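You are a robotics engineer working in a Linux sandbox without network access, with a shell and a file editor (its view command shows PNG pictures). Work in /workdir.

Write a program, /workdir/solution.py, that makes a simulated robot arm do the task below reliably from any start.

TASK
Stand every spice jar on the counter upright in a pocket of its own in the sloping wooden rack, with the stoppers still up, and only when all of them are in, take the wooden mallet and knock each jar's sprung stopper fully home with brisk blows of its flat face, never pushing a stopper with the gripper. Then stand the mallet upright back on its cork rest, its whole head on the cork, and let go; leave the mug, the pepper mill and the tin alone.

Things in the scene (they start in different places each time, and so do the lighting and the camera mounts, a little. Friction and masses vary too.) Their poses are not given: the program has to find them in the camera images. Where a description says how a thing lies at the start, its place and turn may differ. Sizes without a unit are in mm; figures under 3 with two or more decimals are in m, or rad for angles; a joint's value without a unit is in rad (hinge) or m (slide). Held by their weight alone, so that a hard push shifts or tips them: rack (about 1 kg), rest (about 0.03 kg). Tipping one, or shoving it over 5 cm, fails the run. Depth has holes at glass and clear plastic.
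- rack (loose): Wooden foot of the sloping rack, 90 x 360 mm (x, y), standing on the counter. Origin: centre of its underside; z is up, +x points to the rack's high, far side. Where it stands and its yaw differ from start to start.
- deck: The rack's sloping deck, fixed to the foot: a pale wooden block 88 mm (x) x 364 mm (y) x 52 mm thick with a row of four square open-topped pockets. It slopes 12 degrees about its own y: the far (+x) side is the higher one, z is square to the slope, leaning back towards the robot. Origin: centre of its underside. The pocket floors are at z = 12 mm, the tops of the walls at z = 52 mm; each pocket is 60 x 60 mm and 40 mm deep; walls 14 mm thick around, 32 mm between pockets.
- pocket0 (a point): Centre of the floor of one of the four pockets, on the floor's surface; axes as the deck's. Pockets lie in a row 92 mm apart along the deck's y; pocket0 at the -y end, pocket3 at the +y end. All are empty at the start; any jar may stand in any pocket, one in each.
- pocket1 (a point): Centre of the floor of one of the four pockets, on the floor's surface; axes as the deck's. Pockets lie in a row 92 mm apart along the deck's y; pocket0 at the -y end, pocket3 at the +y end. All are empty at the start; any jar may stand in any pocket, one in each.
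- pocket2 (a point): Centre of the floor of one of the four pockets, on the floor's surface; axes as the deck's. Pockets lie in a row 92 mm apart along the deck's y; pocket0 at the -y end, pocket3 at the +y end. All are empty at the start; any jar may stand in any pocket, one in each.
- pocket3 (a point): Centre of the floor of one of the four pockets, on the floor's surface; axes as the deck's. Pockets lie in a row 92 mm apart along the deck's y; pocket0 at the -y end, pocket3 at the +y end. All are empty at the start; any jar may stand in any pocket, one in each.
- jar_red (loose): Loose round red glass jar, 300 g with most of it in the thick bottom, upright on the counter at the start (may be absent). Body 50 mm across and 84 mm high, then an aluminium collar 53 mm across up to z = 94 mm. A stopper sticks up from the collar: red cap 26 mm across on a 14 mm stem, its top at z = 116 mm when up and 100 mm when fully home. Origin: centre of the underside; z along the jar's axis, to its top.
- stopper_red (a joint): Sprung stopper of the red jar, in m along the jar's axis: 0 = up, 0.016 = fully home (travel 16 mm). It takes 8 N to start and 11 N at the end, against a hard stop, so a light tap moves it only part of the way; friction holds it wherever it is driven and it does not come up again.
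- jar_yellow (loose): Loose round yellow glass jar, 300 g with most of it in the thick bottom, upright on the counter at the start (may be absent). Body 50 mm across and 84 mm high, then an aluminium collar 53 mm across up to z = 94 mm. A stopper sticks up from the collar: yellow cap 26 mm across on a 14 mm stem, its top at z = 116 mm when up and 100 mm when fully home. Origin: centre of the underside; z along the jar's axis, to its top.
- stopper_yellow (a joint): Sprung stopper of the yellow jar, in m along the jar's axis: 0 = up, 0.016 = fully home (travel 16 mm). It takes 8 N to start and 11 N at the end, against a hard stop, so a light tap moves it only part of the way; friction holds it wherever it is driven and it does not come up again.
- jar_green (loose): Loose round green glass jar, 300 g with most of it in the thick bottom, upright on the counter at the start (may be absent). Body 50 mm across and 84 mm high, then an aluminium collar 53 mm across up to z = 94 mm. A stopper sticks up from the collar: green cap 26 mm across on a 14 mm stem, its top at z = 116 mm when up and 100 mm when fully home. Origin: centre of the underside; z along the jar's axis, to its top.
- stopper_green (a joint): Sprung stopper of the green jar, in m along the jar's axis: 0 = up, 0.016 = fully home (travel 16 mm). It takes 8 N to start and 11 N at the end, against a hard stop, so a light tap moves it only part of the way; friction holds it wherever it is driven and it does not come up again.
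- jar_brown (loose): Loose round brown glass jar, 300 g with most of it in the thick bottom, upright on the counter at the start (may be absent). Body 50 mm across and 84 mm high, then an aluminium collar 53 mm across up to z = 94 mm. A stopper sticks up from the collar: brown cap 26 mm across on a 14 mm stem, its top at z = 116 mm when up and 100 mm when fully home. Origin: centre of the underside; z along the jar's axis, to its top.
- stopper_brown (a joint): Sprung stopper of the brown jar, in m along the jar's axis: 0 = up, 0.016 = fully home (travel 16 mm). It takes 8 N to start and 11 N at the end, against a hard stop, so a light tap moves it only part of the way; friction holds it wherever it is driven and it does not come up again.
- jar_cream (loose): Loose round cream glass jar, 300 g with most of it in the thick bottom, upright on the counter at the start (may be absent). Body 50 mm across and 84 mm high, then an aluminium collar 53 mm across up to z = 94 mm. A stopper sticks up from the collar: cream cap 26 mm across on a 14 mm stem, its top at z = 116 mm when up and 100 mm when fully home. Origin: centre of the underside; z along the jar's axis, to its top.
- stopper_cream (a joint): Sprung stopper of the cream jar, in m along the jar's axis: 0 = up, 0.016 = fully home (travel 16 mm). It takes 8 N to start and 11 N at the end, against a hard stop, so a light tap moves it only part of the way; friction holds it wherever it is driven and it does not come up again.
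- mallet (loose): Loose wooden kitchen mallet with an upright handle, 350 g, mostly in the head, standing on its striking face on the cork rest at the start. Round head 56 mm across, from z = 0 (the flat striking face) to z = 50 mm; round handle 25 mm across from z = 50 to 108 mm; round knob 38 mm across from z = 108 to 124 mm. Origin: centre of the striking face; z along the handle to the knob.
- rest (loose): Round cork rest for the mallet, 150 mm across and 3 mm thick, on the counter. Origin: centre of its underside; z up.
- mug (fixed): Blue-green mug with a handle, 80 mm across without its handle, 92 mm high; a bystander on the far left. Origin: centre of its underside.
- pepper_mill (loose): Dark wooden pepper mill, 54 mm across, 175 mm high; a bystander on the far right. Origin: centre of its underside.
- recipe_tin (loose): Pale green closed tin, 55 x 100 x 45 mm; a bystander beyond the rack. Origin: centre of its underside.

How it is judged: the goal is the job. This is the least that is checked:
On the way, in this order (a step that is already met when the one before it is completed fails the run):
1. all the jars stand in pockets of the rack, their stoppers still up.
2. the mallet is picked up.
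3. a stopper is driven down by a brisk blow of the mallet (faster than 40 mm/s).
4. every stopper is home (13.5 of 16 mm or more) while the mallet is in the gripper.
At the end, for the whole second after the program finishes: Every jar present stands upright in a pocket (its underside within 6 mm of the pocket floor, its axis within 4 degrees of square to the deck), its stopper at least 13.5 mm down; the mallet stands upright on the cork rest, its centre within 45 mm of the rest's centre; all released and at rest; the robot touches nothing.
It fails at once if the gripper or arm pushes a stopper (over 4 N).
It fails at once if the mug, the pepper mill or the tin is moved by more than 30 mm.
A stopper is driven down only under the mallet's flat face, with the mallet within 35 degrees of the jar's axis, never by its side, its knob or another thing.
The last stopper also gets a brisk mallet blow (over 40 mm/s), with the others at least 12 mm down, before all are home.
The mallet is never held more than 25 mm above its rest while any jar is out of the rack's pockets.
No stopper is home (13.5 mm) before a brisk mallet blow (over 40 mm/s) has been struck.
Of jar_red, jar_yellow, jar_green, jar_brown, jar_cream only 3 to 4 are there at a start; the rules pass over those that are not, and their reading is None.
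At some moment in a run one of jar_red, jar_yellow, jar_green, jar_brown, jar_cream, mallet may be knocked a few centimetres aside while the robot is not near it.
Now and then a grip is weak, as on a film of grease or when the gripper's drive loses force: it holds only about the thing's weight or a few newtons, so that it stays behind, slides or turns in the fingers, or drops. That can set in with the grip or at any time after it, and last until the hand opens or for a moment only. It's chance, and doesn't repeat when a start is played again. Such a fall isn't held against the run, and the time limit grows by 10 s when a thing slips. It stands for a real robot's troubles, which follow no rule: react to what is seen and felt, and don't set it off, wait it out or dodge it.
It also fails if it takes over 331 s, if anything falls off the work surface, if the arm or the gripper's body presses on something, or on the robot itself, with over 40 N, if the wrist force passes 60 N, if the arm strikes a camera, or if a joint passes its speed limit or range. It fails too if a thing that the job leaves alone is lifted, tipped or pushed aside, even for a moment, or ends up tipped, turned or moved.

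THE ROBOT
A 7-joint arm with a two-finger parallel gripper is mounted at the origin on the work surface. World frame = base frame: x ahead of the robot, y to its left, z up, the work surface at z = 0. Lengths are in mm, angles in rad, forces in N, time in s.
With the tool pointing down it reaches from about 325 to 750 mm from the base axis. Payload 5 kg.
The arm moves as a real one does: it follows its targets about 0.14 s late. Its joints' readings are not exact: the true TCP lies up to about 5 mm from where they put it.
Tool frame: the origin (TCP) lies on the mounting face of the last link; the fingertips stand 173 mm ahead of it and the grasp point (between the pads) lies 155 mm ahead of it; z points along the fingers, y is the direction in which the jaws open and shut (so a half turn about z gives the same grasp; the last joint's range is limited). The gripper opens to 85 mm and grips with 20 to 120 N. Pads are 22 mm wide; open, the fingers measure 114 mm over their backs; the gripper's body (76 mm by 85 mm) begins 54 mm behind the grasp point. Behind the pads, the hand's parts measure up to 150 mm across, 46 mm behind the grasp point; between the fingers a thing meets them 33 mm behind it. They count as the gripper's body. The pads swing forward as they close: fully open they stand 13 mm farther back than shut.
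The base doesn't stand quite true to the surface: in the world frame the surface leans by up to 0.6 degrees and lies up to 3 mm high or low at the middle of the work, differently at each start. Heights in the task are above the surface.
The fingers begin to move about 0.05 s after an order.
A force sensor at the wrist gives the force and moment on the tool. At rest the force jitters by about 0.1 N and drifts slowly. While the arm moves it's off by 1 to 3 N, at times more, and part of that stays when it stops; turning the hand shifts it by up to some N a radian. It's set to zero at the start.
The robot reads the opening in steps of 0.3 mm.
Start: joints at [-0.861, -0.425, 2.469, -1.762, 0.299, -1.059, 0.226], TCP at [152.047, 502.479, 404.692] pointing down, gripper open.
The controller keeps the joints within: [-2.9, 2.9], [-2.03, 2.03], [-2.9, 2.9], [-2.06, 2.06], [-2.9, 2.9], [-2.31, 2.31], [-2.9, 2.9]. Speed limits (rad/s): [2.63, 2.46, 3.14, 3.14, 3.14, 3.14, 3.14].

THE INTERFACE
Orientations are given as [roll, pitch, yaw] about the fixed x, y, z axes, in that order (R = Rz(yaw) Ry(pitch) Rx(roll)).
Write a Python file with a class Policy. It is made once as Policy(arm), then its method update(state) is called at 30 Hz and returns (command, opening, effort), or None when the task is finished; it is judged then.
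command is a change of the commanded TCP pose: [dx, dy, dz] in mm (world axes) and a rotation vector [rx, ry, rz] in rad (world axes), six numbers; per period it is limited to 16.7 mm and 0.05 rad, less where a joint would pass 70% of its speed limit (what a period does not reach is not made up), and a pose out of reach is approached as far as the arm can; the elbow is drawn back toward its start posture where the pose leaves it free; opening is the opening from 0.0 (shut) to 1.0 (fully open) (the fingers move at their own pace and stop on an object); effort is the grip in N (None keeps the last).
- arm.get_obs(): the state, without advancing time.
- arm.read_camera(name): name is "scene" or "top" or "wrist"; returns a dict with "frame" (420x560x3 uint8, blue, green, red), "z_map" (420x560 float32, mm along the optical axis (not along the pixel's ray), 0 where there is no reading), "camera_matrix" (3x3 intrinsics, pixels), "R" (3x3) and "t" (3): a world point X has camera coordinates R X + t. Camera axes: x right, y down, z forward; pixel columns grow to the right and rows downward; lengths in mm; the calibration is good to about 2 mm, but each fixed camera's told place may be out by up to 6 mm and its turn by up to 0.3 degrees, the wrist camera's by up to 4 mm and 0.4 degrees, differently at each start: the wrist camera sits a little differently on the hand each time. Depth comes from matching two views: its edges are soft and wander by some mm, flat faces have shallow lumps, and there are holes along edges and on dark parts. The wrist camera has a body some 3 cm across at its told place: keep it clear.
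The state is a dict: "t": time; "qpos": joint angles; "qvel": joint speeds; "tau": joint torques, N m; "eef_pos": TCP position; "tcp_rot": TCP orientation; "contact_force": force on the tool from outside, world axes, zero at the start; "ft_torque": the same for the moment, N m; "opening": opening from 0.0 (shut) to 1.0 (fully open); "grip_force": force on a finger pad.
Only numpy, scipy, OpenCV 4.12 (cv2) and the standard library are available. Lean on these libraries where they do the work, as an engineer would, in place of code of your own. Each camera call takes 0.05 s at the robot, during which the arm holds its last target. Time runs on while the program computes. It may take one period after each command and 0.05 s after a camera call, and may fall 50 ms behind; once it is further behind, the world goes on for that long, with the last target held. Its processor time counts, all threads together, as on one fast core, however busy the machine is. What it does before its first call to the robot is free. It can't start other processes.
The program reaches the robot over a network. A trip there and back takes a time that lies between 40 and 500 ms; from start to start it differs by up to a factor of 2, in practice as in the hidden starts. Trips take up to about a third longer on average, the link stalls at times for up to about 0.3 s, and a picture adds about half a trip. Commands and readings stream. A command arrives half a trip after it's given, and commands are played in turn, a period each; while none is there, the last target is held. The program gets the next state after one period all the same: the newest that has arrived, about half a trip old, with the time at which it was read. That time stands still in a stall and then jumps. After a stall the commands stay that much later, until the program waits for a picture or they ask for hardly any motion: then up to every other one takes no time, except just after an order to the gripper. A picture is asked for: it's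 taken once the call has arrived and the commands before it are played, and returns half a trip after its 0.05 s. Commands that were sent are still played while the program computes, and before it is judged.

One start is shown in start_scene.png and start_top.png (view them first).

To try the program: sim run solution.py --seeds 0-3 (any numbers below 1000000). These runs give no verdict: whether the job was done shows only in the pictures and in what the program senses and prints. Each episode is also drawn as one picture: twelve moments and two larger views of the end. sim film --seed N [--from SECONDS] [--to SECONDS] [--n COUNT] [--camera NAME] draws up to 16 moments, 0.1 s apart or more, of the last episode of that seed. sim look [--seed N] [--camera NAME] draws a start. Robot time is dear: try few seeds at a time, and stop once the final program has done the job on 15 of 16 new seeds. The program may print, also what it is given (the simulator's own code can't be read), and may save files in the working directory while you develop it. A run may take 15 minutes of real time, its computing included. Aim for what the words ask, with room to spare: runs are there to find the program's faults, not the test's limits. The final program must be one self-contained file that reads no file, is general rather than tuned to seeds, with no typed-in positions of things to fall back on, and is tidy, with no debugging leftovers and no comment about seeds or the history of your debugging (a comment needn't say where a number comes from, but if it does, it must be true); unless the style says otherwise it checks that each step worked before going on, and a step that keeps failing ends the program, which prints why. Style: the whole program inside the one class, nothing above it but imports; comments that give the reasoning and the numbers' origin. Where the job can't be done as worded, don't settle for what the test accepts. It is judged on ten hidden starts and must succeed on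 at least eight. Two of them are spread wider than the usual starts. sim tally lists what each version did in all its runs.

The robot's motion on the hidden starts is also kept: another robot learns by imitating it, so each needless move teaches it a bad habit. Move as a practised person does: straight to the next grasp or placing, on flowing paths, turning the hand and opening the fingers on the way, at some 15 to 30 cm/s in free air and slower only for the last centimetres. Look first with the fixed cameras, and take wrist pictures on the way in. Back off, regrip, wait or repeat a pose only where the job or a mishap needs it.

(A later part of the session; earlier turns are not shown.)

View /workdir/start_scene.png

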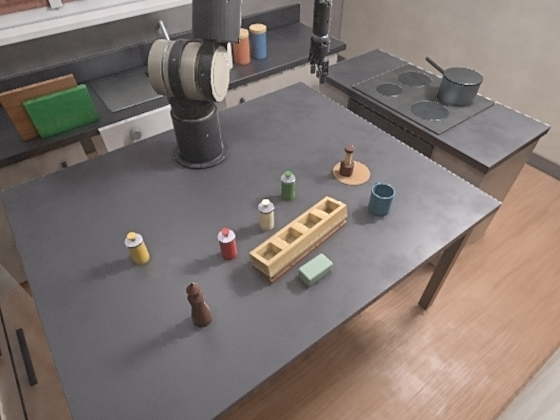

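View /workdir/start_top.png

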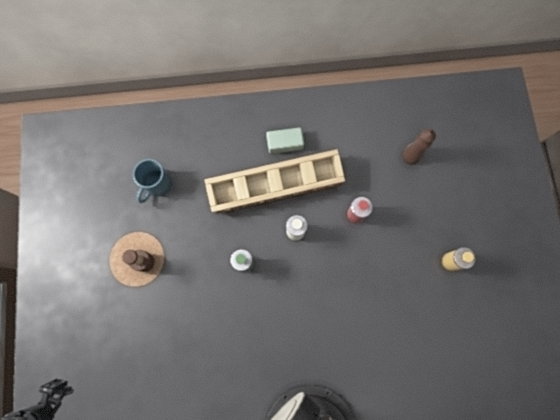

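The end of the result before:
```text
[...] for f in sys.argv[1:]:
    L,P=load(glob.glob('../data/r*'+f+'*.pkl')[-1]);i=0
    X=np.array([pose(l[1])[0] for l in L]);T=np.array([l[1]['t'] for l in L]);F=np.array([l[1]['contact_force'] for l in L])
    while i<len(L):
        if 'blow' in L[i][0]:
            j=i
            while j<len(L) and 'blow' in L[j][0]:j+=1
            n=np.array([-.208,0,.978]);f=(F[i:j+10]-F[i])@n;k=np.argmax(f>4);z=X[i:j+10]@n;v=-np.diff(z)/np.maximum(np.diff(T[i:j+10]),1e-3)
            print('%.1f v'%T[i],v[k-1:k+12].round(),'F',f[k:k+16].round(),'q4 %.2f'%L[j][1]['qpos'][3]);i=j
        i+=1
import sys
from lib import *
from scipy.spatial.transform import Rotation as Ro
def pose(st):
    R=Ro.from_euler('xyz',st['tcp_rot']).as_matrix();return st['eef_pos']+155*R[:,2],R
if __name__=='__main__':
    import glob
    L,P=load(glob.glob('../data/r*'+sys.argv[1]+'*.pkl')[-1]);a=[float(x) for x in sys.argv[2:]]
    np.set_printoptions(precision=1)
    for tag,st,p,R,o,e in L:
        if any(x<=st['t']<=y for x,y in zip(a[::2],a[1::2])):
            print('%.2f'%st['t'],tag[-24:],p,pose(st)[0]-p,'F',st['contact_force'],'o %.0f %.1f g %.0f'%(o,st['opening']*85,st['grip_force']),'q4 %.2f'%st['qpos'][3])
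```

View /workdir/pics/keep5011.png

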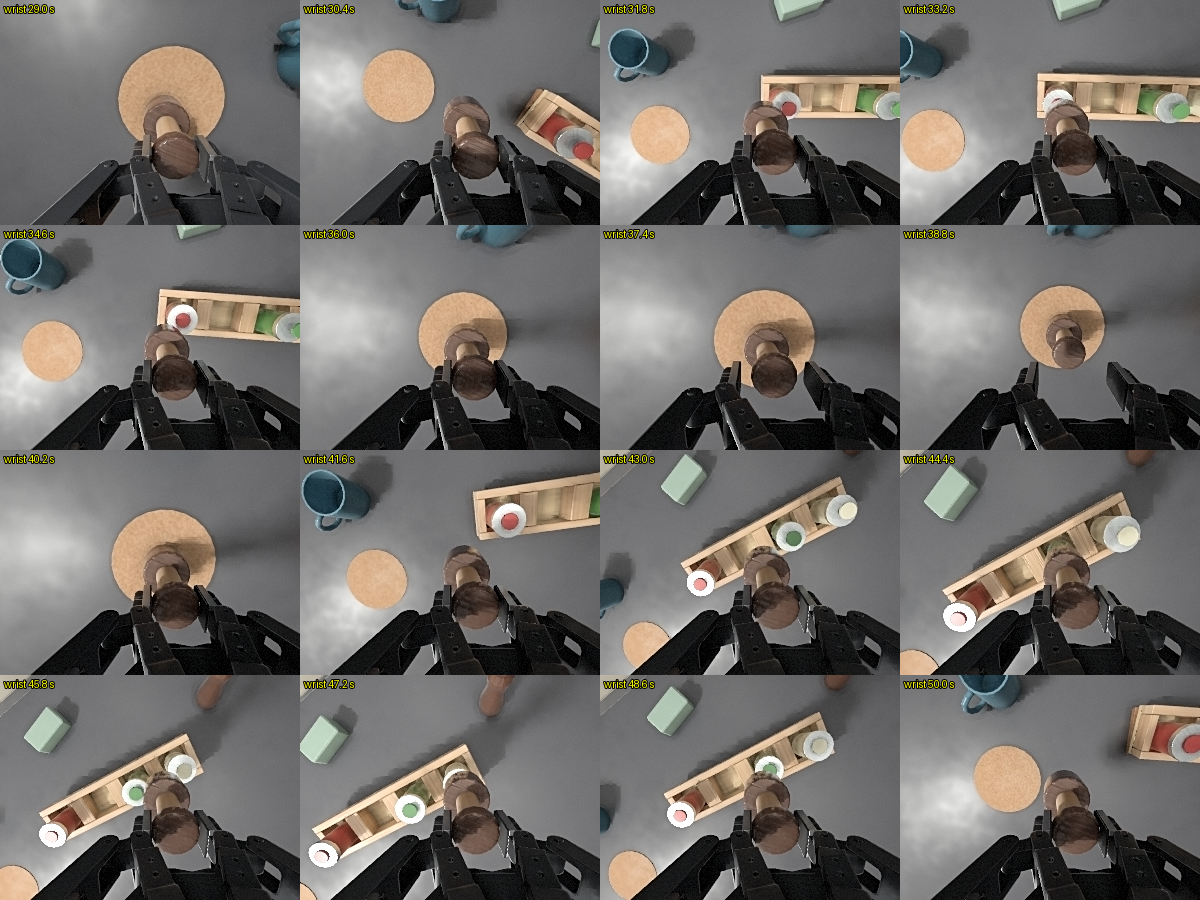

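```bash
cd /workdir/dev && python3 blows.py 31380 31381; cat > bl2.py <<'E'
import sys,glob
from tr import *
for f in sys.argv[1:]:
    L,P=load(glob.glob('../data/r*'+f+'*.pkl')[-1]);i=0
    X=np.array([pose(l[1])[0] for l in L]);T=np.array([l[1]['t'] for l in L]);F=np.array([l[1]['contact_force'] for l in L]);C=np.array([l[2] for l in L])
    print(f,'max',np.linalg.norm(F,axis=1).max().round(),T[np.linalg.norm(F,axis=1).argmax()])
    while i<len(L):
        if 'blow' in L[i][0]:
            j=i
            while j<len(L) and 'blow' in L[j][0]:j+=1
            n=np.array([-.208,0,.978]);f=(F[i:j+14]-F[i])@n;k=np.argmax(f>4);end=C[j-1];z=(X[i:j+14]-end)@n
            print('%.1f'%T[i],'r %.0f'%np.hypot(*end[:2]),'q4 %.2f'%L[j][1]['qpos'][3],'contact z %.1f..%.1f'%(z[k-1],z[k]),'zmin %.1f'%z.min(),'Fmax %.0f'%f.max(),'\n     z',z[k-1:k+18].round(1),'\n     F',f[k-1:k+18].round());i=j
        i+=1
E
python3 bl2.py 31381 31380 28512 1674 | cut -c1-170
```

```text
31.2 v [107.  91.  76.  63.  51.  41.  32.  25.  18.  12.   8.   5.   3.] F [ 7.  8.  8.  9.  9. 10. 10. 10. 10. 10. 10. 10. 10. 10. 10. 10.] q4 -1.94
33.7 v [103.  90.  78.  67.  56.  44.  34.  25.  19.  13.   9.   6.   4.] F [ 8.  9.  9.  9. 10. 10. 11. 11. 11. 11. 11. 11. 15. 17. 17. 17.] q4 -2.04
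36.8 v [111.  94.  79.  64.  49.  37.  25.  18.  12.   8.   6.   4.   3.] F [ 9.  9. 10. 10. 10. 11. 11. 11. 12. 11. 12. 11. 12. 11. 12. 11.] q4 -1.97
30.3 v [116. 102.  87.  71.  57.  44.  30.  17.   9.   4.  -0.  -0.  -1.] F [ 8.  8.  9.  9. 10. 10. 30. 48. 57. 61. 60. 58. 55. 50. 46. 43.] q4 -1.87
32.9 v [121. 104.  89.  73.  58.  45.  35.  26.  16.   9.   5.   3.   1.] F [ 8.  8.  9.  9.  9. 10. 10. 18. 35. 44. 49. 52. 52. 53. 54. 53.] q4 -1.98
35.4 v [107.  93.  80.  67.  55.  44.  33.  25.  15.   8.   5.   2.   0.] F [ 7.  9. 10. 11. 11. 11. 11. 22. 38. 46. 50. 51. 49. 48. 47. 43.] q4 -2.03
31381 max 58.0 31.8167
30.3 r 583 q4 -1.87 contact z 16.9..13.0 zmin -1.0 Fmax 61 
     z [16.9 13.   9.6  6.7  4.4  2.5  1.   0.  -0.6 -0.9 -1.  -1.  -1.  -1.  -0.9 -0.9 -0.8 -0.7 -0.6] 
     F [-0.  8.  8.  9.  9. 10. 10. 30. 48. 57. 61. 60. 58. 55. 50. 46. 43. 41. 37.]
32.9 r 560 q4 -1.98 contact z 18.9..14.9 zmin -0.7 Fmax 54 
     z [18.9 14.9 11.4  8.4  6.   4.1  2.6  1.4  0.5 -0.  -0.3 -0.5 -0.5 -0.6 -0.6 -0.6 -0.7 -0.6 -0.6] 
     F [-1.  8.  8.  9.  9.  9. 10. 10. 18. 35. 44. 49. 52. 52. 53. 54. 53. 50. 45.]
35.4 r 547 q4 -2.03 contact z 16.8..13.2 zmin -1.0 Fmax 51 
     z [16.8 13.2 10.1  7.5  5.2  3.4  1.9  0.8 -0.  -0.5 -0.8 -0.9 -1.  -1.  -1.  -1.  -1.  -1.  -0.9] 
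     F [-1.  7.  9. 10. 11. 11. 11. 11. 22. 38. 46. 50. 51. 49. 48. 47. 43. 39. 36.]
31380 max 24.0 7.3917
31.2 r 565 q4 -1.94 contact z 19.0..15.4 zmin 1.1 Fmax 10 
     z [19.  15.4 12.4  9.8  7.7  6.   4.7  3.6  2.7  2.2  1.8  1.5  1.3  1.2  1.2  1.1  1.1  1.1  1.2] 
     F [-1.  7.  8.  8.  9.  9. 10. 10. 10. 10. 10. 10. 10. 10. 10. 10. 10. 10.  5.]
33.7 r 546 q4 -2.04 contact z 19.2..15.8 zmin 0.8 Fmax 17 
     z [19.2 15.8 12.8 10.2  8.   6.1  4.6  3.5  2.6  2.   1.6  1.3  1.1  0.9  0.9  0.8  0.8  0.9  0.9] 
     F [-1.  8.  9.  9.  9. 10. 10. 11. 11. 11. 11. 11. 11. 15. 17. 17. 17. 16.  4.]
36.8 r 560 q4 -1.97 contact z 18.2..14.5 zmin 1.1 Fmax 12 
     z [18.2 14.5 11.4  8.8  6.6  5.   3.8  2.9  2.3  1.9  1.6  1.4  1.3  1.2  1.2  1.1  1.1  1.1  1.2] 
     F [ 0.  9.  9. 10. 10. 10. 11. 11. 11. 12. 11. 12. 11. 12. 11. 12. 11. 11.  4.]
28512 max 36.0 35.5333
30.8 r 672 q4 -1.28 contact z 21.2..16.3 zmin -0.0 Fmax 30 
     z [21.2 16.3 11.9  8.1  5.1  2.9  1.3  0.3 -0.  -0.   0.   0.   0.   0.   0.   0.1  0.   0.   0.1] 
     F [-0.  6.  8.  9.  9. 10. 10. 20. 30. 28. 22. 21. 22. 23. 23. 22. 21. 20. 20.]
33.4 r 608 q4 -1.59 contact z 18.6..14.3 zmin -0.5 Fmax 39 
     z [18.6 14.3 10.6  7.4  4.8  2.8  1.5  0.5  0.  -0.2 -0.2 -0.3 -0.4 -0.4 -0.5 -0.5 -0.5 -0.5 -0.5] 
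     F [-0.  8.  8.  8.  9.  9. 10. 10. 24. 29. 31. 32. 34. 36. 38. 39. 38. 35. 32.]
36.5 r 592 q4 -1.66 contact z 17.8..13.7 zmin 0.5 Fmax 11 
     z [17.8 13.7 10.3  7.5  5.4  3.8  2.7  2.   1.5  1.2  1.   0.8  0.8  0.7  0.6  0.6  0.5  0.5  0.5] 
     F [-0.  7.  8.  9.  9.  9. 10. 10. 10. 10. 11. 10. 11. 11. 10. 10. 11. 10.  7.]
1674 max 34.0 38.6333
37.1 r 540 q4 -1.85 contact z 18.6..14.9 zmin 1.0 Fmax 37 
     z [18.6 14.9 11.8  9.1  7.   5.3  3.9  2.9  2.1  1.6  1.3  1.1  1.   1.   1.   1.   1.   1.1  1.2] 
     F [-1.  8.  8.  8.  9.  9.  9. 10. 10. 17. 27. 32. 34. 36. 37. 36. 33. 25. 18.]
39.6 r 521 q4 -1.94 contact z 19.8..15.9 zmin 1.0 Fmax 11 
     z [19.8 15.9 12.6  9.9  7.6  5.8  4.4  3.4  2.6  2.   1.6  1.4  1.2  1.1  1.   1.   1.   1.   1. ] 
     F [-0.  8.  8.  8.  9. 10. 10. 10. 11. 11. 10. 10. 11. 11. 11. 11. 11. 11.  8.]
42.0 r 524 q4 -1.93 contact z 18.9..15.0 zmin 1.1 Fmax 17 
     z [18.9 15.  11.8  9.1  6.9  5.2  4.   3.1  2.4  2.   1.7  1.4  1.3  1.2  1.2  1.2  1.1  1.1  1.2] 
     F [-0.  8.  8.  9.  9.  9. 10. 10. 11. 11. 11. 11. 13. 15. 16. 17. 17. 17. 16.]
44.6 r 542 q4 -1.84 contact z 19.5..15.6 zmin 1.5 Fmax 11 
     z [19.5 15.6 12.4  9.7  7.6  6.   4.8  3.9  3.2  2.7  2.3  2.   1.8  1.7  1.6  1.5  1.5  1.5  1.5] 
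     F [ 0.  9.  9.  9. 10. 10. 10. 11. 11. 11. 11. 11. 11. 11. 11. 11. 11. 11. 10.]
```

```bash
cd /workdir/dev && cat > rest.py <<'E'
import sys,glob,itertools
from tr import *
np.set_printoptions(precision=1,suppress=True,linewidth=200)
for f in sys.argv[1:]:
    L,P=load(glob.glob('../data/r*'+f+'*.pkl')[-1]);i=0;print(f);o=[]
    for tag,g in itertools.groupby(l[0] for l in L):
        n=len(list(g));l=L[i+n-1]
        if tag.endswith('pick/wait') or tag.endswith('release/wait'):
            p,R=pose(l[1]);o.append('%s%.0f %s'%('P' if 'pick' in tag else 'R',l[1]['t'],p-l[2]))
        i+=n
    print('  ',' '.join(o))
E
python3 rest.py 31381 31380 28512 28514 28518 28517 _1670 _1674 _1675 _1673; python3 tr.py 31381 15.5 20.5 | awk 'NR%3==0' | cut -c1-140; python3 qs.py 31381 16 20 6
```

```text
31381
   P5 [0.4 0.4 0.4] R8 [0.2 0.2 0.2] P12 [0.4 0.2 0.4] R16 [0.2 0.3 0.7] P20 [-0.6 -0.8 -1.5] R24 [ 0.7 -0.5 -0.2] P28 [-0.3 -0.6 -1.6] R42 [ 0.4 -0.4 -0.8]
31380
   P5 [0.  0.2 0.1] P7 [0.  0.5 0.4] R11 [0.3 0.5 0.8] P14 [0.2 0.6 0.3] R17 [0.4 0.4 0.8] P20 [0.2 0.6 0.3] R24 [0.2 0.4 0.6] P29 [-0.2  0.5  0.4] R44 [0.2 0.3 0.6]
28512
   P5 [ 0.  -0.  -0.1] R8 [0.2 0.2 0.5] P11 [0.  0.4 0.2] R16 [0.2 0.5 0.4] P20 [ 0.2 -0.   0.3] R24 [0.3 0.4 0.7] P29 [0.1 0.3 0.4] R43 [-0.2  0.4  0.4]
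28514
   P5 [-0.1  0.  -0.1] R8 [-0.1  0.5  0.4] P11 [0.2 0.2 0.3] R15 [0.  0.4 0.4] P18 [0.3 0.1 0.3] R22 [0.2 0.3 0.6] P27 [ 0.1 -0.1  0.4] R31 [-0.   0.3  0.3] P35 [0.1 0.3 0.5] R51 [0.1 0.1 0.5]
28518
   P5 [0.3 0.5 0.5] R9 [0.  0.5 0.6] P12 [ 0.1 -0.1  0.3] R15 [0.3 0.3 0.8] P20 [0.1 0.2 0.5] R24 [0.1 0.3 0.5] P28 [-0.1  0.5  0.2] R42 [-0.1  0.6  0.4]
28517
   P5 [0.1 0.7 0.4] R8 [0.2 0.3 0.7] P12 [0.2 0.4 0.4] R15 [0.4 0.5 1.2] P19 [0.2 0.6 0.3] R24 [0.1 0.7 0.9] P29 [-0.6 -0.4  0.5] R33 [0.  0.3 0.6] P37 [0.1 0.4 0.3] R52 [-0.   0.6  0.5]
_1670
   P5 [0.2 0.4 0.3] R8 [0.2 0.2 0.4] P11 [0.3 0.2 0.3] R14 [0.2 0.4 0.7] P18 [0.2 0.1 0.3] R21 [0.4 0.3 0.7] P25 [0.1 0.3 0.3] R37 [0.1 0.4 0.6]
_1674
   P4 [0.  0.5 0.3] R8 [-0.   0.5  0.4] P11 [0.2 0.4 0.4] R14 [0.2 0.5 0.6] P18 [-0.  -0.   0.2] R22 [0.2 0.5 0.7] P26 [-0.1  0.2  0.3] R30 [0.  0.4 0.4] P34 [0.2 0.5 0.9] R52 [0.1 0.2 0.3]
_1675
   P5 [0.2 0.3 0.3] R8 [0.2 0.3 0.6] P11 [0.3 0.3 0.4] R15 [0.3 0.5 0.7] P19 [ 0.  -0.1  0.3] R22 [0.3 0.5 0.6] P25 [-0.2 -0.3  0.4] R29 [0.1 0.3 0.5] P34 [0.  0.3 0.4] R52 [-0.2  0.4  0.4]
_1673
   P4 [-0.   0.1  0.1] R8 [0.2 0.4 0.8] P11 [0.2 0.2 0.3] R14 [0.1 0.3 0.4] P18 [0.4 0.1 0.4] R22 [0.2 0.6 0.6] P27 [ 0.5 -0.4  0.4] P31 [0.1 0.2 0.4] R45 [0.  0.  0.1]
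15.57 et/put_down/release/wait [583.5  46.4 131.5] [-0.   0.2  1.2] F [ 0.   0.4 -3. ] o 74 51.2 g 38 q4 -1.92
15.68 et/put_down/release/wait [583.5  46.4 131.5] [0.2 0.3 0.7] F [-0.5  0.  -2.4] o 74 51.8 g 22 q4 -1.92
15.78 r/approach/travel/follow [583.4  46.4 132.2] [ 0.6  0.3 -0. ] F [0.1 0.  0.4] o 74 65.3 g 0 q4 -1.92
15.88 r/approach/travel/follow [582.5  46.5 136.3] [ 1.5  0.2 -4.1] F [0.  0.1 0.3] o 74 74.0 g 0 q4 -1.92
15.97 r/approach/travel/follow [580.2  46.8 147. ] [  3.7  -0.1 -14.6] F [ 0.2 -0.  -0.3] o 74 74.0 g 0 q4 -1.92
16.07 r/approach/travel/follow [576.5  47.2 163.9] [  6.   -1.8 -27.9] F [ 0.5  0.  -1.6] o 74 74.0 g 0 q4 -1.92
16.18 r/approach/travel/follow [572.8  45.6 180.3] [  7.   -1.6 -34.1] F [ 0.6 -0.2 -1.5] o 74 74.0 g 0 q4 -1.92
16.27 r/approach/travel/follow [570.5  31.2 187.7] [  6.6  14.  -25.1] F [-0.4  0.1 -0.7] o 74 74.0 g 0 q4 -1.93
16.38 r/approach/travel/follow [568.7  10.6 191.1] [  6.1  35.  -12. ] F [0.6 0.9 0.6] o 74 74.0 g 0 q4 -1.93
16.48 r/approach/travel/follow [567.1 -13.8 192.6] [ 5.1 51.1 -4.2] F [-0.7  1.9  0.6] o 74 74.0 g 0 q4 -1.93
16.57 r/approach/travel/follow [565.9 -37.9 192.8] [ 3.6 54.9 -1.2] F [-0.1  1.7 -1.1] o 74 74.0 g 0 q4 -1.93
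16.68 r/approach/travel/follow [564.8 -60.9 192.2] [ 2.3 50.3  0.6] F [ 0.6 -0.  -0.5] o 74 74.0 g 0 q4 -1.93
16.77 r/approach/travel/follow [563.9 -83.3 191.2] [ 2.  46.   2.3] F [1.5 0.6 0.5] o 74 74.0 g 0 q4 -1.91
16.88 r/approach/travel/follow [ 563.1 -105.   190. ] [ 1.6 44.1  3.2] F [ 0.4  0.8 -0.3] o 74 74.0 g 0 q4 -1.89
16.98 r/approach/travel/follow [ 562.3 -126.5  188.4] [ 1.3 42.9  3.7] F [-0.3 -1.   1.5] o 74 74.0 g 0 q4 -1.86
17.07 r/approach/travel/follow [ 561.6 -147.8  186.7] [ 1.  42.2  4. ] F [ 0.1 -0.5  0.2] o 74 74.0 g 0 q4 -1.83
17.18 r/approach/travel/follow [ 560.9 -169.1  184.8] [ 0.7 42.   4.2] F [ 0.  -0.3  0.6] o 74 74.0 g 0 q4 -1.79
17.27 r/approach/travel/follow [ 560.3 -190.8  182.7] [ 0.6 42.2  4.5] F [ 0.5  0.4 -0.7] o 74 74.0 g 0 q4 -1.75
17.38 r/approach/travel/follow [ 559.6 -212.9  180.5] [ 0.4 43.   4.9] F [0.5 0.7 0.9] o 74 74.0 g 0 q4 -1.70
17.48 r/approach/travel/follow [ 559.  -235.6  178. ] [ 0.4 44.1  5.4] F [ 0.1 -0.4  0.9] o 74 74.0 g 0 q4 -1.66
17.57 r/approach/travel/follow [ 558.4 -259.3  175.3] [ 0.3 45.7  5.9] F [-0.2 -0.   0.1] o 74 74.0 g 0 q4 -1.60
17.68 r/approach/travel/follow [ 557.8 -283.3  172.4] [ 0.2 47.1  6.4] F [0.6 0.7 1.6] o 74 74.0 g 0 q4 -1.55
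17.77 r/approach/travel/follow [ 557.3 -303.9  169.8] [ 0.1 44.   6.4] F [0.3 0.3 0. ] o 74 74.0 g 0 q4 -1.49
17.88 r/approach/travel/follow [ 557.  -318.2  167.9] [-0.7 34.3  5.2] F [-1.2  0.2  0.3] o 74 74.0 g 0 q4 -1.43
17.98 r/approach/travel/follow [ 556.8 -326.8  166.7] [-2.2 21.6  3. ] F [ 0.1 -0.4  0.2] o 74 74.0 g 0 q4 -1.39
18.07 r/approach/travel/follow [ 556.8 -330.9  166.2] [-3.7 10.2  1.2] F [ 0.8 -0.8 -0.3] o 74 74.0 g 0 q4 -1.35
18.18 r/approach/travel/follow [ 556.7 -332.1  166. ] [-4.3  1.2  0. ] F [-0.1 -0.7  0.1] o 74 74.0 g 0 q4 -1.32
18.27 k_jar/approach/look/wait [ 556.7 -332.1  166. ] [-4.3 -3.  -1.7] F [ 0.3 -0.4 -0.2] o 74 74.0 g 0 q4 -1.31
18.38 k_jar/approach/look/wait [ 556.7 -332.1  166. ] [-3.  -2.2 -2.5] F [ 0.3 -0.1 -0.4] o 74 74.0 g 0 q4 -1.31
18.48 k_jar/approach/look/wait [ 556.7 -332.1  166. ] [-0.8  0.1 -1. ] F [0.7 0.  0.1] o 74 74.0 g 0 q4 -1.30
18.57 k_jar/approach/look/wait [ 556.7 -332.1  166. ] [0.9 1.  1.4] F [ 0.3 -0.1  0. ] o 74 74.0 g 0 q4 -1.30
18.68 k_jar/approach/look/wait [ 556.7 -332.1  166. ] [1.2 0.8 2.3] F [ 0.2 -0.2 -0.3] o 74 74.0 g 0 q4 -1.30
18.89 rack_jar/pick/follow [ 557.4 -331.2  167.2] [-0.1 -0.4 -0.7] F [ 0.6 -0.1  0. ] o 74 74.0 g 0 q4 -1.30
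18.99 rack_jar/pick/follow [ 554.9 -330.1  161.5] [ 2.1 -1.5  4.5] F [ 0.3 -0.1  0.1] o 74 74.0 g 0 q4 -1.30
19.09 rack_jar/pick/follow [ 551.  -328.5  148.5] [ 5.4 -3.5 16.4] F [0.4 0.2 0.6] o 74 74.0 g 0 q4 -1.31
19.19 rack_jar/pick/follow [ 549.8 -328.   130.6] [ 4.  -4.4 29.2] F [0.5 0.3 1.2] o 74 74.0 g 0 q4 -1.32
19.29 rack_jar/pick/follow [ 549.8 -328.   115.7] [ 1.5 -2.  32.4] F [ 0.1 -0.1  0.6] o 74 74.0 g 0 q4 -1.35
19.39 rack_jar/pick/follow [ 549.8 -328.   105.9] [ 1.   0.7 25.8] F [ 0.6 -0.1  0.6] o 74 74.0 g 0 q4 -1.36
19.49 rack_jar/pick/follow [ 549.8 -328.    99.7] [-0.4  0.8 14.9] F [ 1.3  0.1 -0.3] o 74 74.0 g 0 q4 -1.37
19.59 rack_jar/pick/follow [ 549.8 -328.    95.8] [-2.7 -0.3  5.8] F [ 0.1  0.2 -0.5] o 74 74.0 g 0 q4 -1.38
19.69 rack_jar/pick/follow [ 549.8 -328.    93.5] [-3.1 -1.   1.5] F [ 0.6 -0.  -0.6] o 74 74.0 g 0 q4 -1.38
19.79 rack_jar/pick/follow [ 549.8 -328.    92.9] [-1.7 -1.1  0.5] F [ 0.3  0.1 -0.5] o 74 74.0 g 0 q4 -1.38
19.89 rack_jar/pick/wait [ 549.8 -328.    92.8] [-0.5 -0.8  0.2] F [ 0.1 -0.  -0.1] o 66 74.0 g 0 q4 -1.38
19.99 rack_jar/pick/wait [ 549.8 -328.    92.8] [-0.2 -0.7 -0.2] F [ 0.1 -0.1 -0.1] o 56 70.1 g 0 q4 -1.38
20.09 rack_jar/pick/wait [ 549.8 -328.    92.8] [-0.3 -0.6 -0.8] F [ 0.1 -0.1  0. ] o 51 58.1 g 0 q4 -1.38
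20.19 rack_jar/pick/wait [ 549.8 -328.    92.8] [-0.6 -0.7 -1.4] F [-0.9  1.2 13.5] o 45 52.1 g 8 q4 -1.38
20.29 t/put_down/travel/follow [ 549.8 -328.    93.5] [-0.6 -0.7 -2.1] F [ 0.3  3.7 31.9] o 44 52.1 g 18 q4 -1.38
20.39 t/put_down/travel/follow [ 549.8 -328.    97.7] [-0.6 -0.8 -6.3] F [ 0.4  4.  30.8] o 44 52.1 g 18 q4 -1.38
20.49 t/put_down/travel/follow [ 549.8 -327.8  108.6] [ -0.7  -0.9 -16.9] F [2.3 1.5 4.9] o 44 51.8 g 20 q4 -1.38
16.07 approach/travel/follow [577.  47. 164.] [  6.  -2. -28.] z [ 0.23 -0.03 -0.97] x [ 0.78 -0.6   0.2 ] [-2.02 -0.72  2.4  -1.92  0.65 -0.55  0.66] [ 1.  0. -2.] 74
16.27 approach/travel/follow [570.  31. 188.] [  7.  14. -25.] z [ 0.22 -0.03 -0.97] x [ 0.77 -0.6   0.19] [-1.97 -0.68  2.32 -1.93  0.62 -0.6   0.68] [-0.  0. -1.] 74
16.48 approach/travel/follow [567. -14. 193.] [ 5. 51. -4.] z [ 0.21 -0.03 -0.98] x [ 0.74 -0.65  0.18] [-1.94 -0.62  2.26 -1.93  0.58 -0.65  0.67] [-1.  2.  1.] 74
16.68 approach/travel/follow [565. -61. 192.] [ 2. 50.  1.] z [ 0.18 -0.04 -0.98] x [ 0.68 -0.72  0.15] [-2.02 -0.6   2.26 -1.93  0.57 -0.68  0.66] [ 1. -0. -0.] 74
16.88 approach/travel/follow [ 563. -105.  190.] [ 2. 44.  3.] z [ 0.14 -0.04 -0.99] x [ 0.59 -0.8   0.12] [-2.14 -0.62  2.28 -1.89  0.58 -0.73  0.66] [ 0.  1. -0.] 74
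17.07 approach/travel/follow [ 562. -148.  187.] [ 1. 42.  4.] z [ 0.1  -0.04 -0.99] x [ 0.48 -0.87  0.08] [-2.27 -0.65  2.3  -1.83  0.59 -0.79  0.7 ] [ 0. -0.  0.] 74
17.27 approach/travel/follow [ 560. -191.  183.] [ 1. 42.  5.] z [ 0.07 -0.03 -1.  ] x [ 0.37 -0.93  0.05] [-2.4  -0.69  2.32 -1.75  0.59 -0.86  0.75] [ 1.  0. -1.] 74
17.48 approach/travel/follow [ 559. -236.  178.] [ 0. 44.  5.] z [ 0.03 -0.02 -1.  ] x [ 0.26 -0.96  0.02] [-2.53 -0.74  2.36 -1.66  0.6  -0.93  0.81] [ 0. -0.  1.] 74
17.68 approach/travel/follow [ 558. -283.  172.] [ 0. 47.  6.] z [ 0.01 -0.   -1.  ] x [ 0.18 -0.98  0.01] [-2.66 -0.79  2.39 -1.55  0.6  -1.    0.86] [1. 1. 2.] 74
17.88 approach/travel/follow [ 557. -318.  168.] [-1. 34.  5.] z [ 0. -0. -1.] x [ 0.15 -0.99  0.  ] [-2.79 -0.86  2.41 -1.43  0.61 -1.07  0.89] [-1.  0.  0.] 74
18.07 approach/travel/follow [ 557. -331.  166.] [-4. 10.  1.] z [ 0. -0. -1.] x [ 0.14 -0.99  0.  ] [-2.88 -0.92  2.39 -1.35  0.65 -1.12  0.86] [ 1. -1. -0.] 74
18.27 jar/approach/look/wait [ 557. -332.  166.] [-4. -3. -2.] z [-0. -0. -1.] x [ 0.14 -0.99 -0.  ] [-2.89 -0.98  2.33 -1.31  0.71 -1.16  0.81] [ 0. -0. -0.] 74
18.48 jar/approach/look/wait [ 557. -332.  166.] [-1.  0. -1.] z [-0. -0. -1.] x [ 0.14 -0.99 -0.  ] [-2.89 -0.98  2.32 -1.3   0.73 -1.16  0.8 ] [1. 0. 0.] 74
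18.68 jar/approach/look/wait [ 557. -332.  166.] [1. 1. 2.] z [-0. -0. -1.] x [ 0.14 -0.99 -0.  ] [-2.89 -0.98  2.31 -1.3   0.73 -1.16  0.79] [ 0. -0. -0.] 74
18.99 rack_jar/pick/follow [ 555. -330.  161.] [ 2. -2.  4.] z [ 0.  0. -1.] x [ 0.15 -0.99 -0.  ] [-2.89 -0.98  2.31 -1.3   0.73 -1.16  0.79] [ 0. -0.  0.] 74
19.19 rack_jar/pick/follow [ 550. -328.  131.] [ 4. -4. 29.] z [ 0.  0. -1.] x [ 0.14 -0.99 -0.  ] [-2.89 -0.98  2.32 -1.32  0.74 -1.14  0.79] [0. 0. 1.] 74
19.39 rack_jar/pick/follow [ 550. -328.  106.] [ 1.  1. 26.] z [ 0.  0. -1.] x [ 0.14 -0.99 -0.  ] [-2.88 -1.01  2.33 -1.36  0.77 -1.09  0.76] [ 1. -0.  1.] 74
19.59 rack_jar/pick/follow [ 550. -328.   96.] [-3. -0.  6.] z [ 0.  0. -1.] x [ 0.14 -0.99 -0.  ] [-2.88 -1.07  2.34 -1.38  0.8  -1.05  0.73] [ 0.  0. -1.] 74
19.79 rack_jar/pick/follow [ 550. -328.   93.] [-2. -1.  0.] z [ 0.  0. -1.] x [ 0.14 -0.99 -0.  ] [-2.89 -1.08  2.34 -1.38  0.82 -1.03  0.72] [ 0.  0. -1.] 74
19.99 rack_jar/pick/wait [ 550. -328.   93.] [-0. -1. -0.] z [ 0.  0. -1.] x [ 0.14 -0.99 -0.  ] [-2.89 -1.08  2.34 -1.38  0.83 -1.03  0.72] [ 0. -0. -0.] 70
```

```bash
cd /workdir/dev && cat > aim.py <<'E'
import sys,glob
from tr import *
S={'28512':[(.03,16.36),(.09,16.47),(.18,15.89)],'28514':[(.26,16.27),(.47,16.39),(.15,16.09),(.54,16.6)],'28518':[(.46,16.29),(.04,16.18),(.55,15.23)],
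'28517':[(.16,16.56),(.56,16.66),(.39,16.28),(.2,16.24)],'_1670':[(-.16,16.42),(.08,16.25),(-.25,15.62)],'_1674':[(.05,16.13),(.43,15.62),(.51,16.31),(.18,16.3)],
'_1675':[(.27,16.29),(.51,15.98),(.41,15.62),(.69,15.86)],'_1673':[(-.01,16.34),(.48,16.25),(.22,16.22)],'31380':[(.61,15.81),(.08,16.12),(.43,15.25)],'31381':[(.17,16.51),(.06,16.25),(.03,16.21)]}
rows=[]
for f,s in S.items():
    L,P=load(glob.glob('../data/r*'+f+'.pkl')[-1]);i=0;ft=1.3;b=0
    X=np.array([pose(l[1])[0] for l in L]);T=np.array([l[1]['t'] for l in L]);F=np.array([l[1]['contact_force'] for l in L]);C=np.array([l[2] for l in L])
    while i<len(L):
        if 'blow' in L[i][0]:
            j=i
            while j<len(L) and 'blow' in L[j][0]:j+=1
            e=j
            while 'look_beside' in L[e][0]:e+=1
            n=np.array([-.208,0,.978]);ff=(F[i:j+16]-F[i])@n;end=C[j-1];z=(X[i:j+16]-end)@n;pk=np.linalg.norm(F[i:e],axis=1).max()
            Fm=ff.max();stop=z.min()+(Fm-11)/35 if Fm>13 else z.min()-max(16.3-s[b][1],0)
            print(f,b,'ft %.1f zmin %.1f F %.0f pk %.0f stop-pred %.2f pre %.2f post %.2f  q4 %.2f r %.0f'%(ft,z.min(),Fm,pk,stop-ft,*s[b],L[j][1]['qpos'][3],np.hypot(*end[:2])));rows.append((stop-ft,s[b][0],b,z.min(),Fm,f=='31381'))
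            ft=max(ft-.4,.4) if pk>32 else min(ft+.5,3) if pk<11 else ft;b+=1;i=j
        i+=1
r=np.array(rows);print(r[:,0].mean(),r[:,0].std(),np.polyfit(r[:,1],r[:,0],1),(r[:,0]+r[:,1]).mean(),(r[:,0]+r[:,1]).std());print([ (r[r[:,2]==b,0].mean().round(2),(r[:,0]+r[:,1])[r[:,2]==b].mean().round(2)) for b in range(4)])
E
python3 aim.py
```

```text
28512 0 ft 1.3 zmin -0.0 F 30 pk 27 stop-pred -0.78 pre 0.03 post 16.36  q4 -1.28 r 672
28512 1 ft 1.3 zmin -0.5 F 39 pk 36 stop-pred -1.03 pre 0.09 post 16.47  q4 -1.59 r 608
28512 2 ft 0.9 zmin 0.5 F 11 pk 8 stop-pred -0.78 pre 0.18 post 15.89  q4 -1.66 r 592
28514 0 ft 1.3 zmin 0.7 F 18 pk 15 stop-pred -0.41 pre 0.26 post 16.27  q4 -1.87 r 538
28514 1 ft 1.3 zmin 0.6 F 12 pk 8 stop-pred -0.68 pre 0.47 post 16.39  q4 -2.00 r 509
28514 2 ft 1.8 zmin 0.7 F 25 pk 23 stop-pred -0.73 pre 0.15 post 16.09  q4 -2.04 r 498
28514 3 ft 1.8 zmin 0.7 F 17 pk 13 stop-pred -0.96 pre 0.54 post 16.60  q4 -2.02 r 503
28518 0 ft 1.3 zmin 0.6 F 14 pk 11 stop-pred -0.57 pre 0.46 post 16.29  q4 -1.69 r 629
28518 1 ft 1.8 zmin 0.8 F 21 pk 17 stop-pred -0.75 pre 0.04 post 16.18  q4 -1.78 r 610
28518 2 ft 1.8 zmin 1.6 F 11 pk 7 stop-pred -1.26 pre 0.55 post 15.23  q4 -1.72 r 622
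28517 0 ft 1.3 zmin -0.2 F 29 pk 27 stop-pred -1.03 pre 0.16 post 16.56  q4 -1.68 r 633
28517 1 ft 1.3 zmin 0.5 F 13 pk 11 stop-pred -0.81 pre 0.56 post 16.66  q4 -1.72 r 624
28517 2 ft 1.8 zmin 1.2 F 11 pk 8 stop-pred -0.63 pre 0.39 post 16.28  q4 -1.68 r 632
28517 3 ft 2.3 zmin 1.5 F 19 pk 15 stop-pred -0.53 pre 0.20 post 16.24  q4 -1.60 r 649
_1670 0 ft 1.3 zmin 0.8 F 25 pk 21 stop-pred -0.11 pre -0.16 post 16.42  q4 -1.66 r 587
_1670 1 ft 1.3 zmin 0.9 F 15 pk 12 stop-pred -0.32 pre 0.08 post 16.25  q4 -1.79 r 558
_1670 2 ft 1.3 zmin 1.3 F 11 pk 7 stop-pred -0.66 pre -0.25 post 15.62  q4 -1.87 r 543
_1674 0 ft 1.3 zmin 1.0 F 37 pk 34 stop-pred 0.41 pre 0.05 post 16.13  q4 -1.85 r 540
_1674 1 ft 0.9 zmin 1.0 F 11 pk 8 stop-pred -0.59 pre 0.43 post 15.62  q4 -1.94 r 521
_1674 2 ft 1.4 zmin 1.1 F 17 pk 14 stop-pred -0.09 pre 0.51 post 16.31  q4 -1.93 r 524
_1674 3 ft 1.4 zmin 1.5 F 11 pk 8 stop-pred 0.08 pre 0.18 post 16.30  q4 -1.84 r 542
_1675 0 ft 1.3 zmin 0.9 F 20 pk 17 stop-pred -0.10 pre 0.27 post 16.29  q4 -2.04 r 529
_1675 1 ft 1.3 zmin 0.9 F 11 pk 8 stop-pred -0.74 pre 0.51 post 15.98  q4 -2.00 r 541
_1675 2 ft 1.8 zmin 1.5 F 11 pk 8 stop-pred -1.00 pre 0.41 post 15.62  q4 -1.88 r 568
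_1675 3 ft 2.3 zmin 2.1 F 12 pk 8 stop-pred -0.66 pre 0.69 post 15.86  q4 -1.70 r 606
_1673 0 ft 1.3 zmin 0.9 F 22 pk 19 stop-pred -0.05 pre -0.01 post 16.34  q4 -2.00 r 503
_1673 1 ft 1.3 zmin 0.9 F 11 pk 7 stop-pred -0.47 pre 0.48 post 16.25  q4 -1.99 r 506
_1673 2 ft 1.8 zmin 1.2 F 11 pk 7 stop-pred -0.65 pre 0.22 post 16.22  q4 -1.72 r 569
31380 0 ft 1.3 zmin 1.1 F 10 pk 7 stop-pred -0.67 pre 0.61 post 15.81  q4 -1.94 r 565
31380 1 ft 1.8 zmin 0.8 F 17 pk 14 stop-pred -0.79 pre 0.08 post 16.12  q4 -2.04 r 546
31380 2 ft 1.8 zmin 1.1 F 12 pk 8 stop-pred -1.73 pre 0.43 post 15.25  q4 -1.97 r 560
31381 0 ft 1.3 zmin -1.0 F 61 pk 58 stop-pred -0.89 pre 0.17 post 16.51  q4 -1.87 r 583
31381 1 ft 0.9 zmin -0.7 F 54 pk 51 stop-pred -0.34 pre 0.06 post 16.25  q4 -1.98 r 560
31381 2 ft 0.5 zmin -1.0 F 51 pk 48 stop-pred -0.37 pre 0.03 post 16.21  q4 -2.03 r 547
-0.6087700641891544 0.4011430016463525 [-0.56 -0.46] -0.34788771124797785 0.3929727780049528
[(np.float64(-0.42), np.float64(-0.24)), (np.float64(-0.65), np.float64(-0.37)), (np.float64(-0.79), np.float64(-0.53)), (np.float64(-0.52), np.float64(-0.12))]
```

```bash
cd /workdir && cp solution.py dev/solution_v11.py && PYTHONPATH=dev python3 - <<'E'
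from ed import *
rep('''    # for turning a fallen thing round. The efforts are modest, so that in a collision the
    # thing slides in the fingers (at about 1.1 times the grip) before the wrist is at 60 N.
''','''    # for turning a fallen thing round. The efforts are about ten times the things' weights.
''')
rep('''        self.follow_through = 1.3   # a blow is aimed this far past home, as arm and grip yield
        self.peak_force = 0.0
''','''        self.peak_force = 0.0       # at the wrist, since the last blow began
''')
rep('''        self.follow_through = min(self.follow_through, 1.6)     # a weak grip may have driven it up
''','''        # A blow is aimed this far past home, as the arm yields by 0.5 to 2 mm under the stopper's
        # 11 N. Each mm too much adds up to 19 N at the hard stop, so it is raised only sparingly.
        follow_through = 1.3
''')
rep('''                yield from self._blow(jar, like)
''','''                yield from self._blow(jar, like, follow_through + 0.4 * blows)
''')
rep('''                if self.peak_force > 32:
                    self.follow_through = max(self.follow_through - 0.4, 0.4)
                elif self.peak_force < 11:
                    self.follow_through = min(self.follow_through + 0.5, 3.0)
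''','''                if self.peak_force > 25:
                    follow_through -= 0.4
                elif self.peak_force < 11:
                    follow_through = min(follow_through + 0.4, 1.7)
''')
rep('''    def _blow(self, jar, like):
''','''    def _blow(self, jar, like, follow_through):
''')
rep('home - self.follow_through * axis','home - follow_through * axis')
rep('''        """A wrist picture. If commands were cut short, the true target is first read back from the arm."""
        if self.maybe_clipped:
            yield from self._wait(0.5)
            self.pos, self.rot = self._measured_pose()
            self.maybe_clipped = False
        return self._view("wrist")
''','''        """A wrist picture, taken with the commanded pose known."""
        if self.target_unsure:
            yield from self._read_target_back()
        return self._view("wrist")
''')
rep('''        self.pos, self.rot = self._measured_pose()
        return False

''','''        self.pos, self.rot = self._measured_pose()
        self.target_unsure = True   # the arm may be leaning on something
        return False

    def _read_target_back(self):
        """Finds the controller's target from where the arm hangs in free air.

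        Commands are changes, so an error here would stay in all later moves, and 2 mm too
        low means 40 N more in a blow. The arm's ringing is therefore averaged over one swing
        (about 0.8 s), and a difference no larger than what is left of it is ignored.
        """
        yield from self._wait(0.3)
        poses = []
        for _ in range(24):
            yield from self._wait(self.DT)
            poses.append(self._measured_pose())
        points, rots = zip(*poses)
        pos, rot = np.mean(points, axis=0), Rotation.from_matrix(rots).mean().as_matrix()
        if np.linalg.norm(pos - self.pos) > 1.5 or Rotation.from_matrix(rot @ self.rot.T).magnitude() > 0.01:
            self.pos, self.rot = pos, rot
        self.target_unsure = False

''')
rep('''        self.maybe_clipped = False  # the controller may have cut commands short
''','''        self.target_unsure = False  # the controller's target may differ from the commanded pose
''')
rep('self.maybe_clipped = True','self.target_unsure = True')
save()
E
grep -n "maybe_clipped\|self.follow_through" solution.py; awk 'length>120{print FNR": "length}' solution.py
sim run dev/wrap.py --seeds 5013,5011,5012 > dev/o.txt 2>&1; grep -v "rack True" dev/o.txt | cut -c1-110
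```

```text
seed 5013: ran (44.48 s, 0.07 s of it while the program computed)
  peaks (forces smoothed over 0.04 s; joint_speed as a share of its limit): {'wrist_N': 32.0, 'joint_speed': 0
  printed:
    /workdir/data/r221901_2622.pkl
    3.6 locate jar True [442.4 -16.3   3. ] [-10.6   5.    3. ] [ 0.2 -0.1 57.3]
    6.8 held [10.8  0.  90.4] [10.5 -0.1 91.4] 0.2 
    10.8 locate jar True [ 447.4 -197.3    2. ] [-9.1  3.   2. ] [-0.1 -0.4 57.3]
    14.2 held [-0.3  0.  91. ] [-0.4 -0.1 91.8] 0.5 
    19.4 locate jar True [ 550.1 -327.4    1.8] [-6.7  4.7  1.8] [-0.3 -0.4 57.3]
    23.0 held [-0.6 -0.  91. ] [-1.2  0.1 92.3] 0.8 
    27.3 locate mallet True [368.  419.6   5.7] [-9.5  5.5  5.7] [ 0.4 -0.1 57.3]
    30.9 racked 2 True 0.2 [-1.1 -1.   0.5] 0.7 held [ -0.6   0.1 113.6] [  0.9  -0.  -57.3]
    33.5 racked 2 True 16.75 [-2.   1.2  1. ] 1.7 held [ -0.9   0.2 113.6] [  1.1  -0.1 -57.3]
    33.5 racked 1 True -0.23 [ 0.7 -0.6  0.5] 0.4 held [ -0.9   0.2 113.6] [  1.1  -0.1 -57.3]
    35.9 racked 1 True 16.5 [1.4 2.4 0.9] 1.2 held [ -1.1   0.3 113.6] [  1.1  -0.2 -57.3]
    35.9 racked 0 True 0.03 [ 0.6 -0.3  0.8] 0.3 held [ -1.1   0.3 113.6] [  1.1  -0.2 -57.3]
    38.5 racked 0 True 15.98 [ 0.4 -1.2  0.6] 0.5 held [ -1.1   0.4 113.6] [  1.1  -0.2 -57.3]
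    43.0 locate mallet True [387.2 414.    5.9] [-0.5  0.3 -0. ] [ 0.2  0.4 57.3]
    Done: 3 jars racked, their stoppers home, the mallet on its rest.
seed 5011: ran (43.34 s)
  peaks (forces smoothed over 0.04 s; joint_speed as a share of its limit): {'wrist_N': 20.3, 'joint_speed': 0
  printed:
    /workdir/data/r221902_2621.pkl
    2.9 locate jar True [467.  247.9  -2.1] [ 4.2  1.5 -2.1] [ 0.3  0.6 57.3]
    6.3 held [-0.4  0.  91. ] [-1.1 -0.3 91.9] 0.5 
    9.8 locate jar True [ 461.  -107.9   -0.8] [ 1.1 -6.8 -0.8] [ 0.3  0.7 57.3]
    12.8 held [10.7 -0.  90.4] [ 8.9 -0.7 91.8] 0.6 
    16.0 locate jar True [ 462.8 -230.    -0.4] [-2.4 -3.  -0.4] [ 0.3  0.2 57.3]
    19.5 held [-0.4 -0.  91. ] [-1.1 -0.1 92. ] 0.3 
    24.3 locate mallet True [524.2 370.5   0.3] [3.9 3.9 0.3] [-0.1  0.8 57.3]
    28.5 racked 3 True 0.28 [-7.7  6.2  0.9] 0.9 held [ -3.2  -0.4 113.9] [  1.9   0.2 -57.3]
    31.0 racked 3 True 16.01 [-6.2  4.3  1.3] 1.7 held [ -3.3  -0.1 113.9] [  1.9   0.  -57.3]
    31.0 racked 1 True 0.18 [-4.5 -0.1  1.2] 0.5 held [ -3.3  -0.1 113.9] [  1.9   0.  -57.3]
    34.0 racked 1 True 16.13 [-5.2 -0.4  0.8] 0.6 held [ -3.3  -0.5 113.9] [  1.9   0.2 -57.3]
    34.0 racked 0 True 0.57 [-7.3 -2.9  1.5] 2.4 held [ -3.3  -0.5 113.9] [  1.9   0.2 -57.3]
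    36.7 racked 0 True 15.34 [-5.  -1.2  1.1] 1.2 held [ -3.3  -0.3 113.9] [  1.9   0.2 -57.3]
    41.9 locate mallet True [539.8 381.5   0.2] [-0.4 -0.9  0.2] [ 0.4  1.  57.3]
    Done: 3 jars racked, their stoppers home, the mallet on its rest.
seed 5012: ran (55.1 s)
  peaks (forces smoothed over 0.04 s; joint_speed as a share of its limit): {'wrist_N': 28.99, 'joint_speed': 
  printed:
    /workdir/data/r221901_2624.pkl
    2.8 locate jar True [440.9 224.7  -5.5] [-0.4 -5.4 -5.5] [ 0.6  0.2 57.3]
    5.9 held [-1.  0. 91.] [-1.4  0.1 91.7] 0.3 
    9.4 locate jar True [432.1  90.7  -5.5] [-1.8  0.8 -5.5] [ 0.7  0.2 57.3]
    12.7 held [21.   0.  88.6] [20.7 -0.3 89. ] 0.1 
    16.4 locate jar True [ 572.2 -123.1   -7.1] [-6.1  0.2 -7.1] [ 0.6 -0.4 57.3]
    19.9 held [10.  -0.  90.5] [ 5.3  1.3 94. ] 3.3 
    24.4 locate jar True [ 465.  -158.6   -6.7] [-4.2 -4.5 -6.7] [ 0.7 -0.2 57.3]
    27.7 held [ 9.9 -0.  90.5] [ 9.7 -0.2 90.9] 0.2 
    31.8 locate mallet True [428.5 365.7  -2.4] [ 2.   2.2 -2.4] [ 0.9  0.1 57.3]
    35.0 racked 3 True -0.02 [-4.8 -0.1  0.4] 1.1 held [ 12.2   0.6 112.5] [ -5.5  -0.3 -57. ]
    37.6 racked 3 True 16.12 [-2.2  3.4  0.4] 0.7 held [ 11.8   0.3 112.6] [ -5.4  -0.2 -57. ]
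    37.6 racked 2 True 0.28 [-2.9 -0.8  0.5] 0.8 held [ 11.8   0.3 112.6] [ -5.4  -0.2 -57. ]
    40.1 racked 2 False 0.28 [-2.9 -0.8  0.5] 0.8 held [ 11.8   0.7 112.6] [ -5.3  -0.3 -57.1]
    41.2 racked 2 True 16.32 [-3.1  0.3  0.5] 0.3 held [ 12.    0.6 112.5] [ -5.4  -0.3 -57. ]
    41.2 racked 1 True 0.28 [-3.9 -0.1  0.6] 0.8 held [ 12.    0.6 112.5] [ -5.4  -0.3 -57. ]
    44.5 racked 1 True 15.64 [-2.5  4.   0.4] 0.7 held [ 11.8   0.7 112.5] [ -5.4  -0.3 -57. ]
    44.5 racked 0 True 0.04 [-4.2 -3.2  0.4] 1.1 held [ 11.8   0.7 112.5] [ -5.4  -0.3 -57. ]
    47.1 racked 0 True 16.15 [-4.6 -2.7  0.2] 0.4 held [ 11.4   0.9 112.5] [ -5.2  -0.4 -57.1]
    53.6 locate mallet True [408.6 378.6  -2.3] [-1.2  3.   0.2] [ 1.1  0.5 57.3]
    Done: 4 jars racked, their stoppers home, the mallet on its rest.
seed 5011 drawn, picture: /workdir/pics/film_75_5011.png
seed 5012 drawn, picture: /workdir/pics/film_75_5012.png
seed 5013 drawn, picture: /workdir/pics/film_75_5013.png
3 run
```

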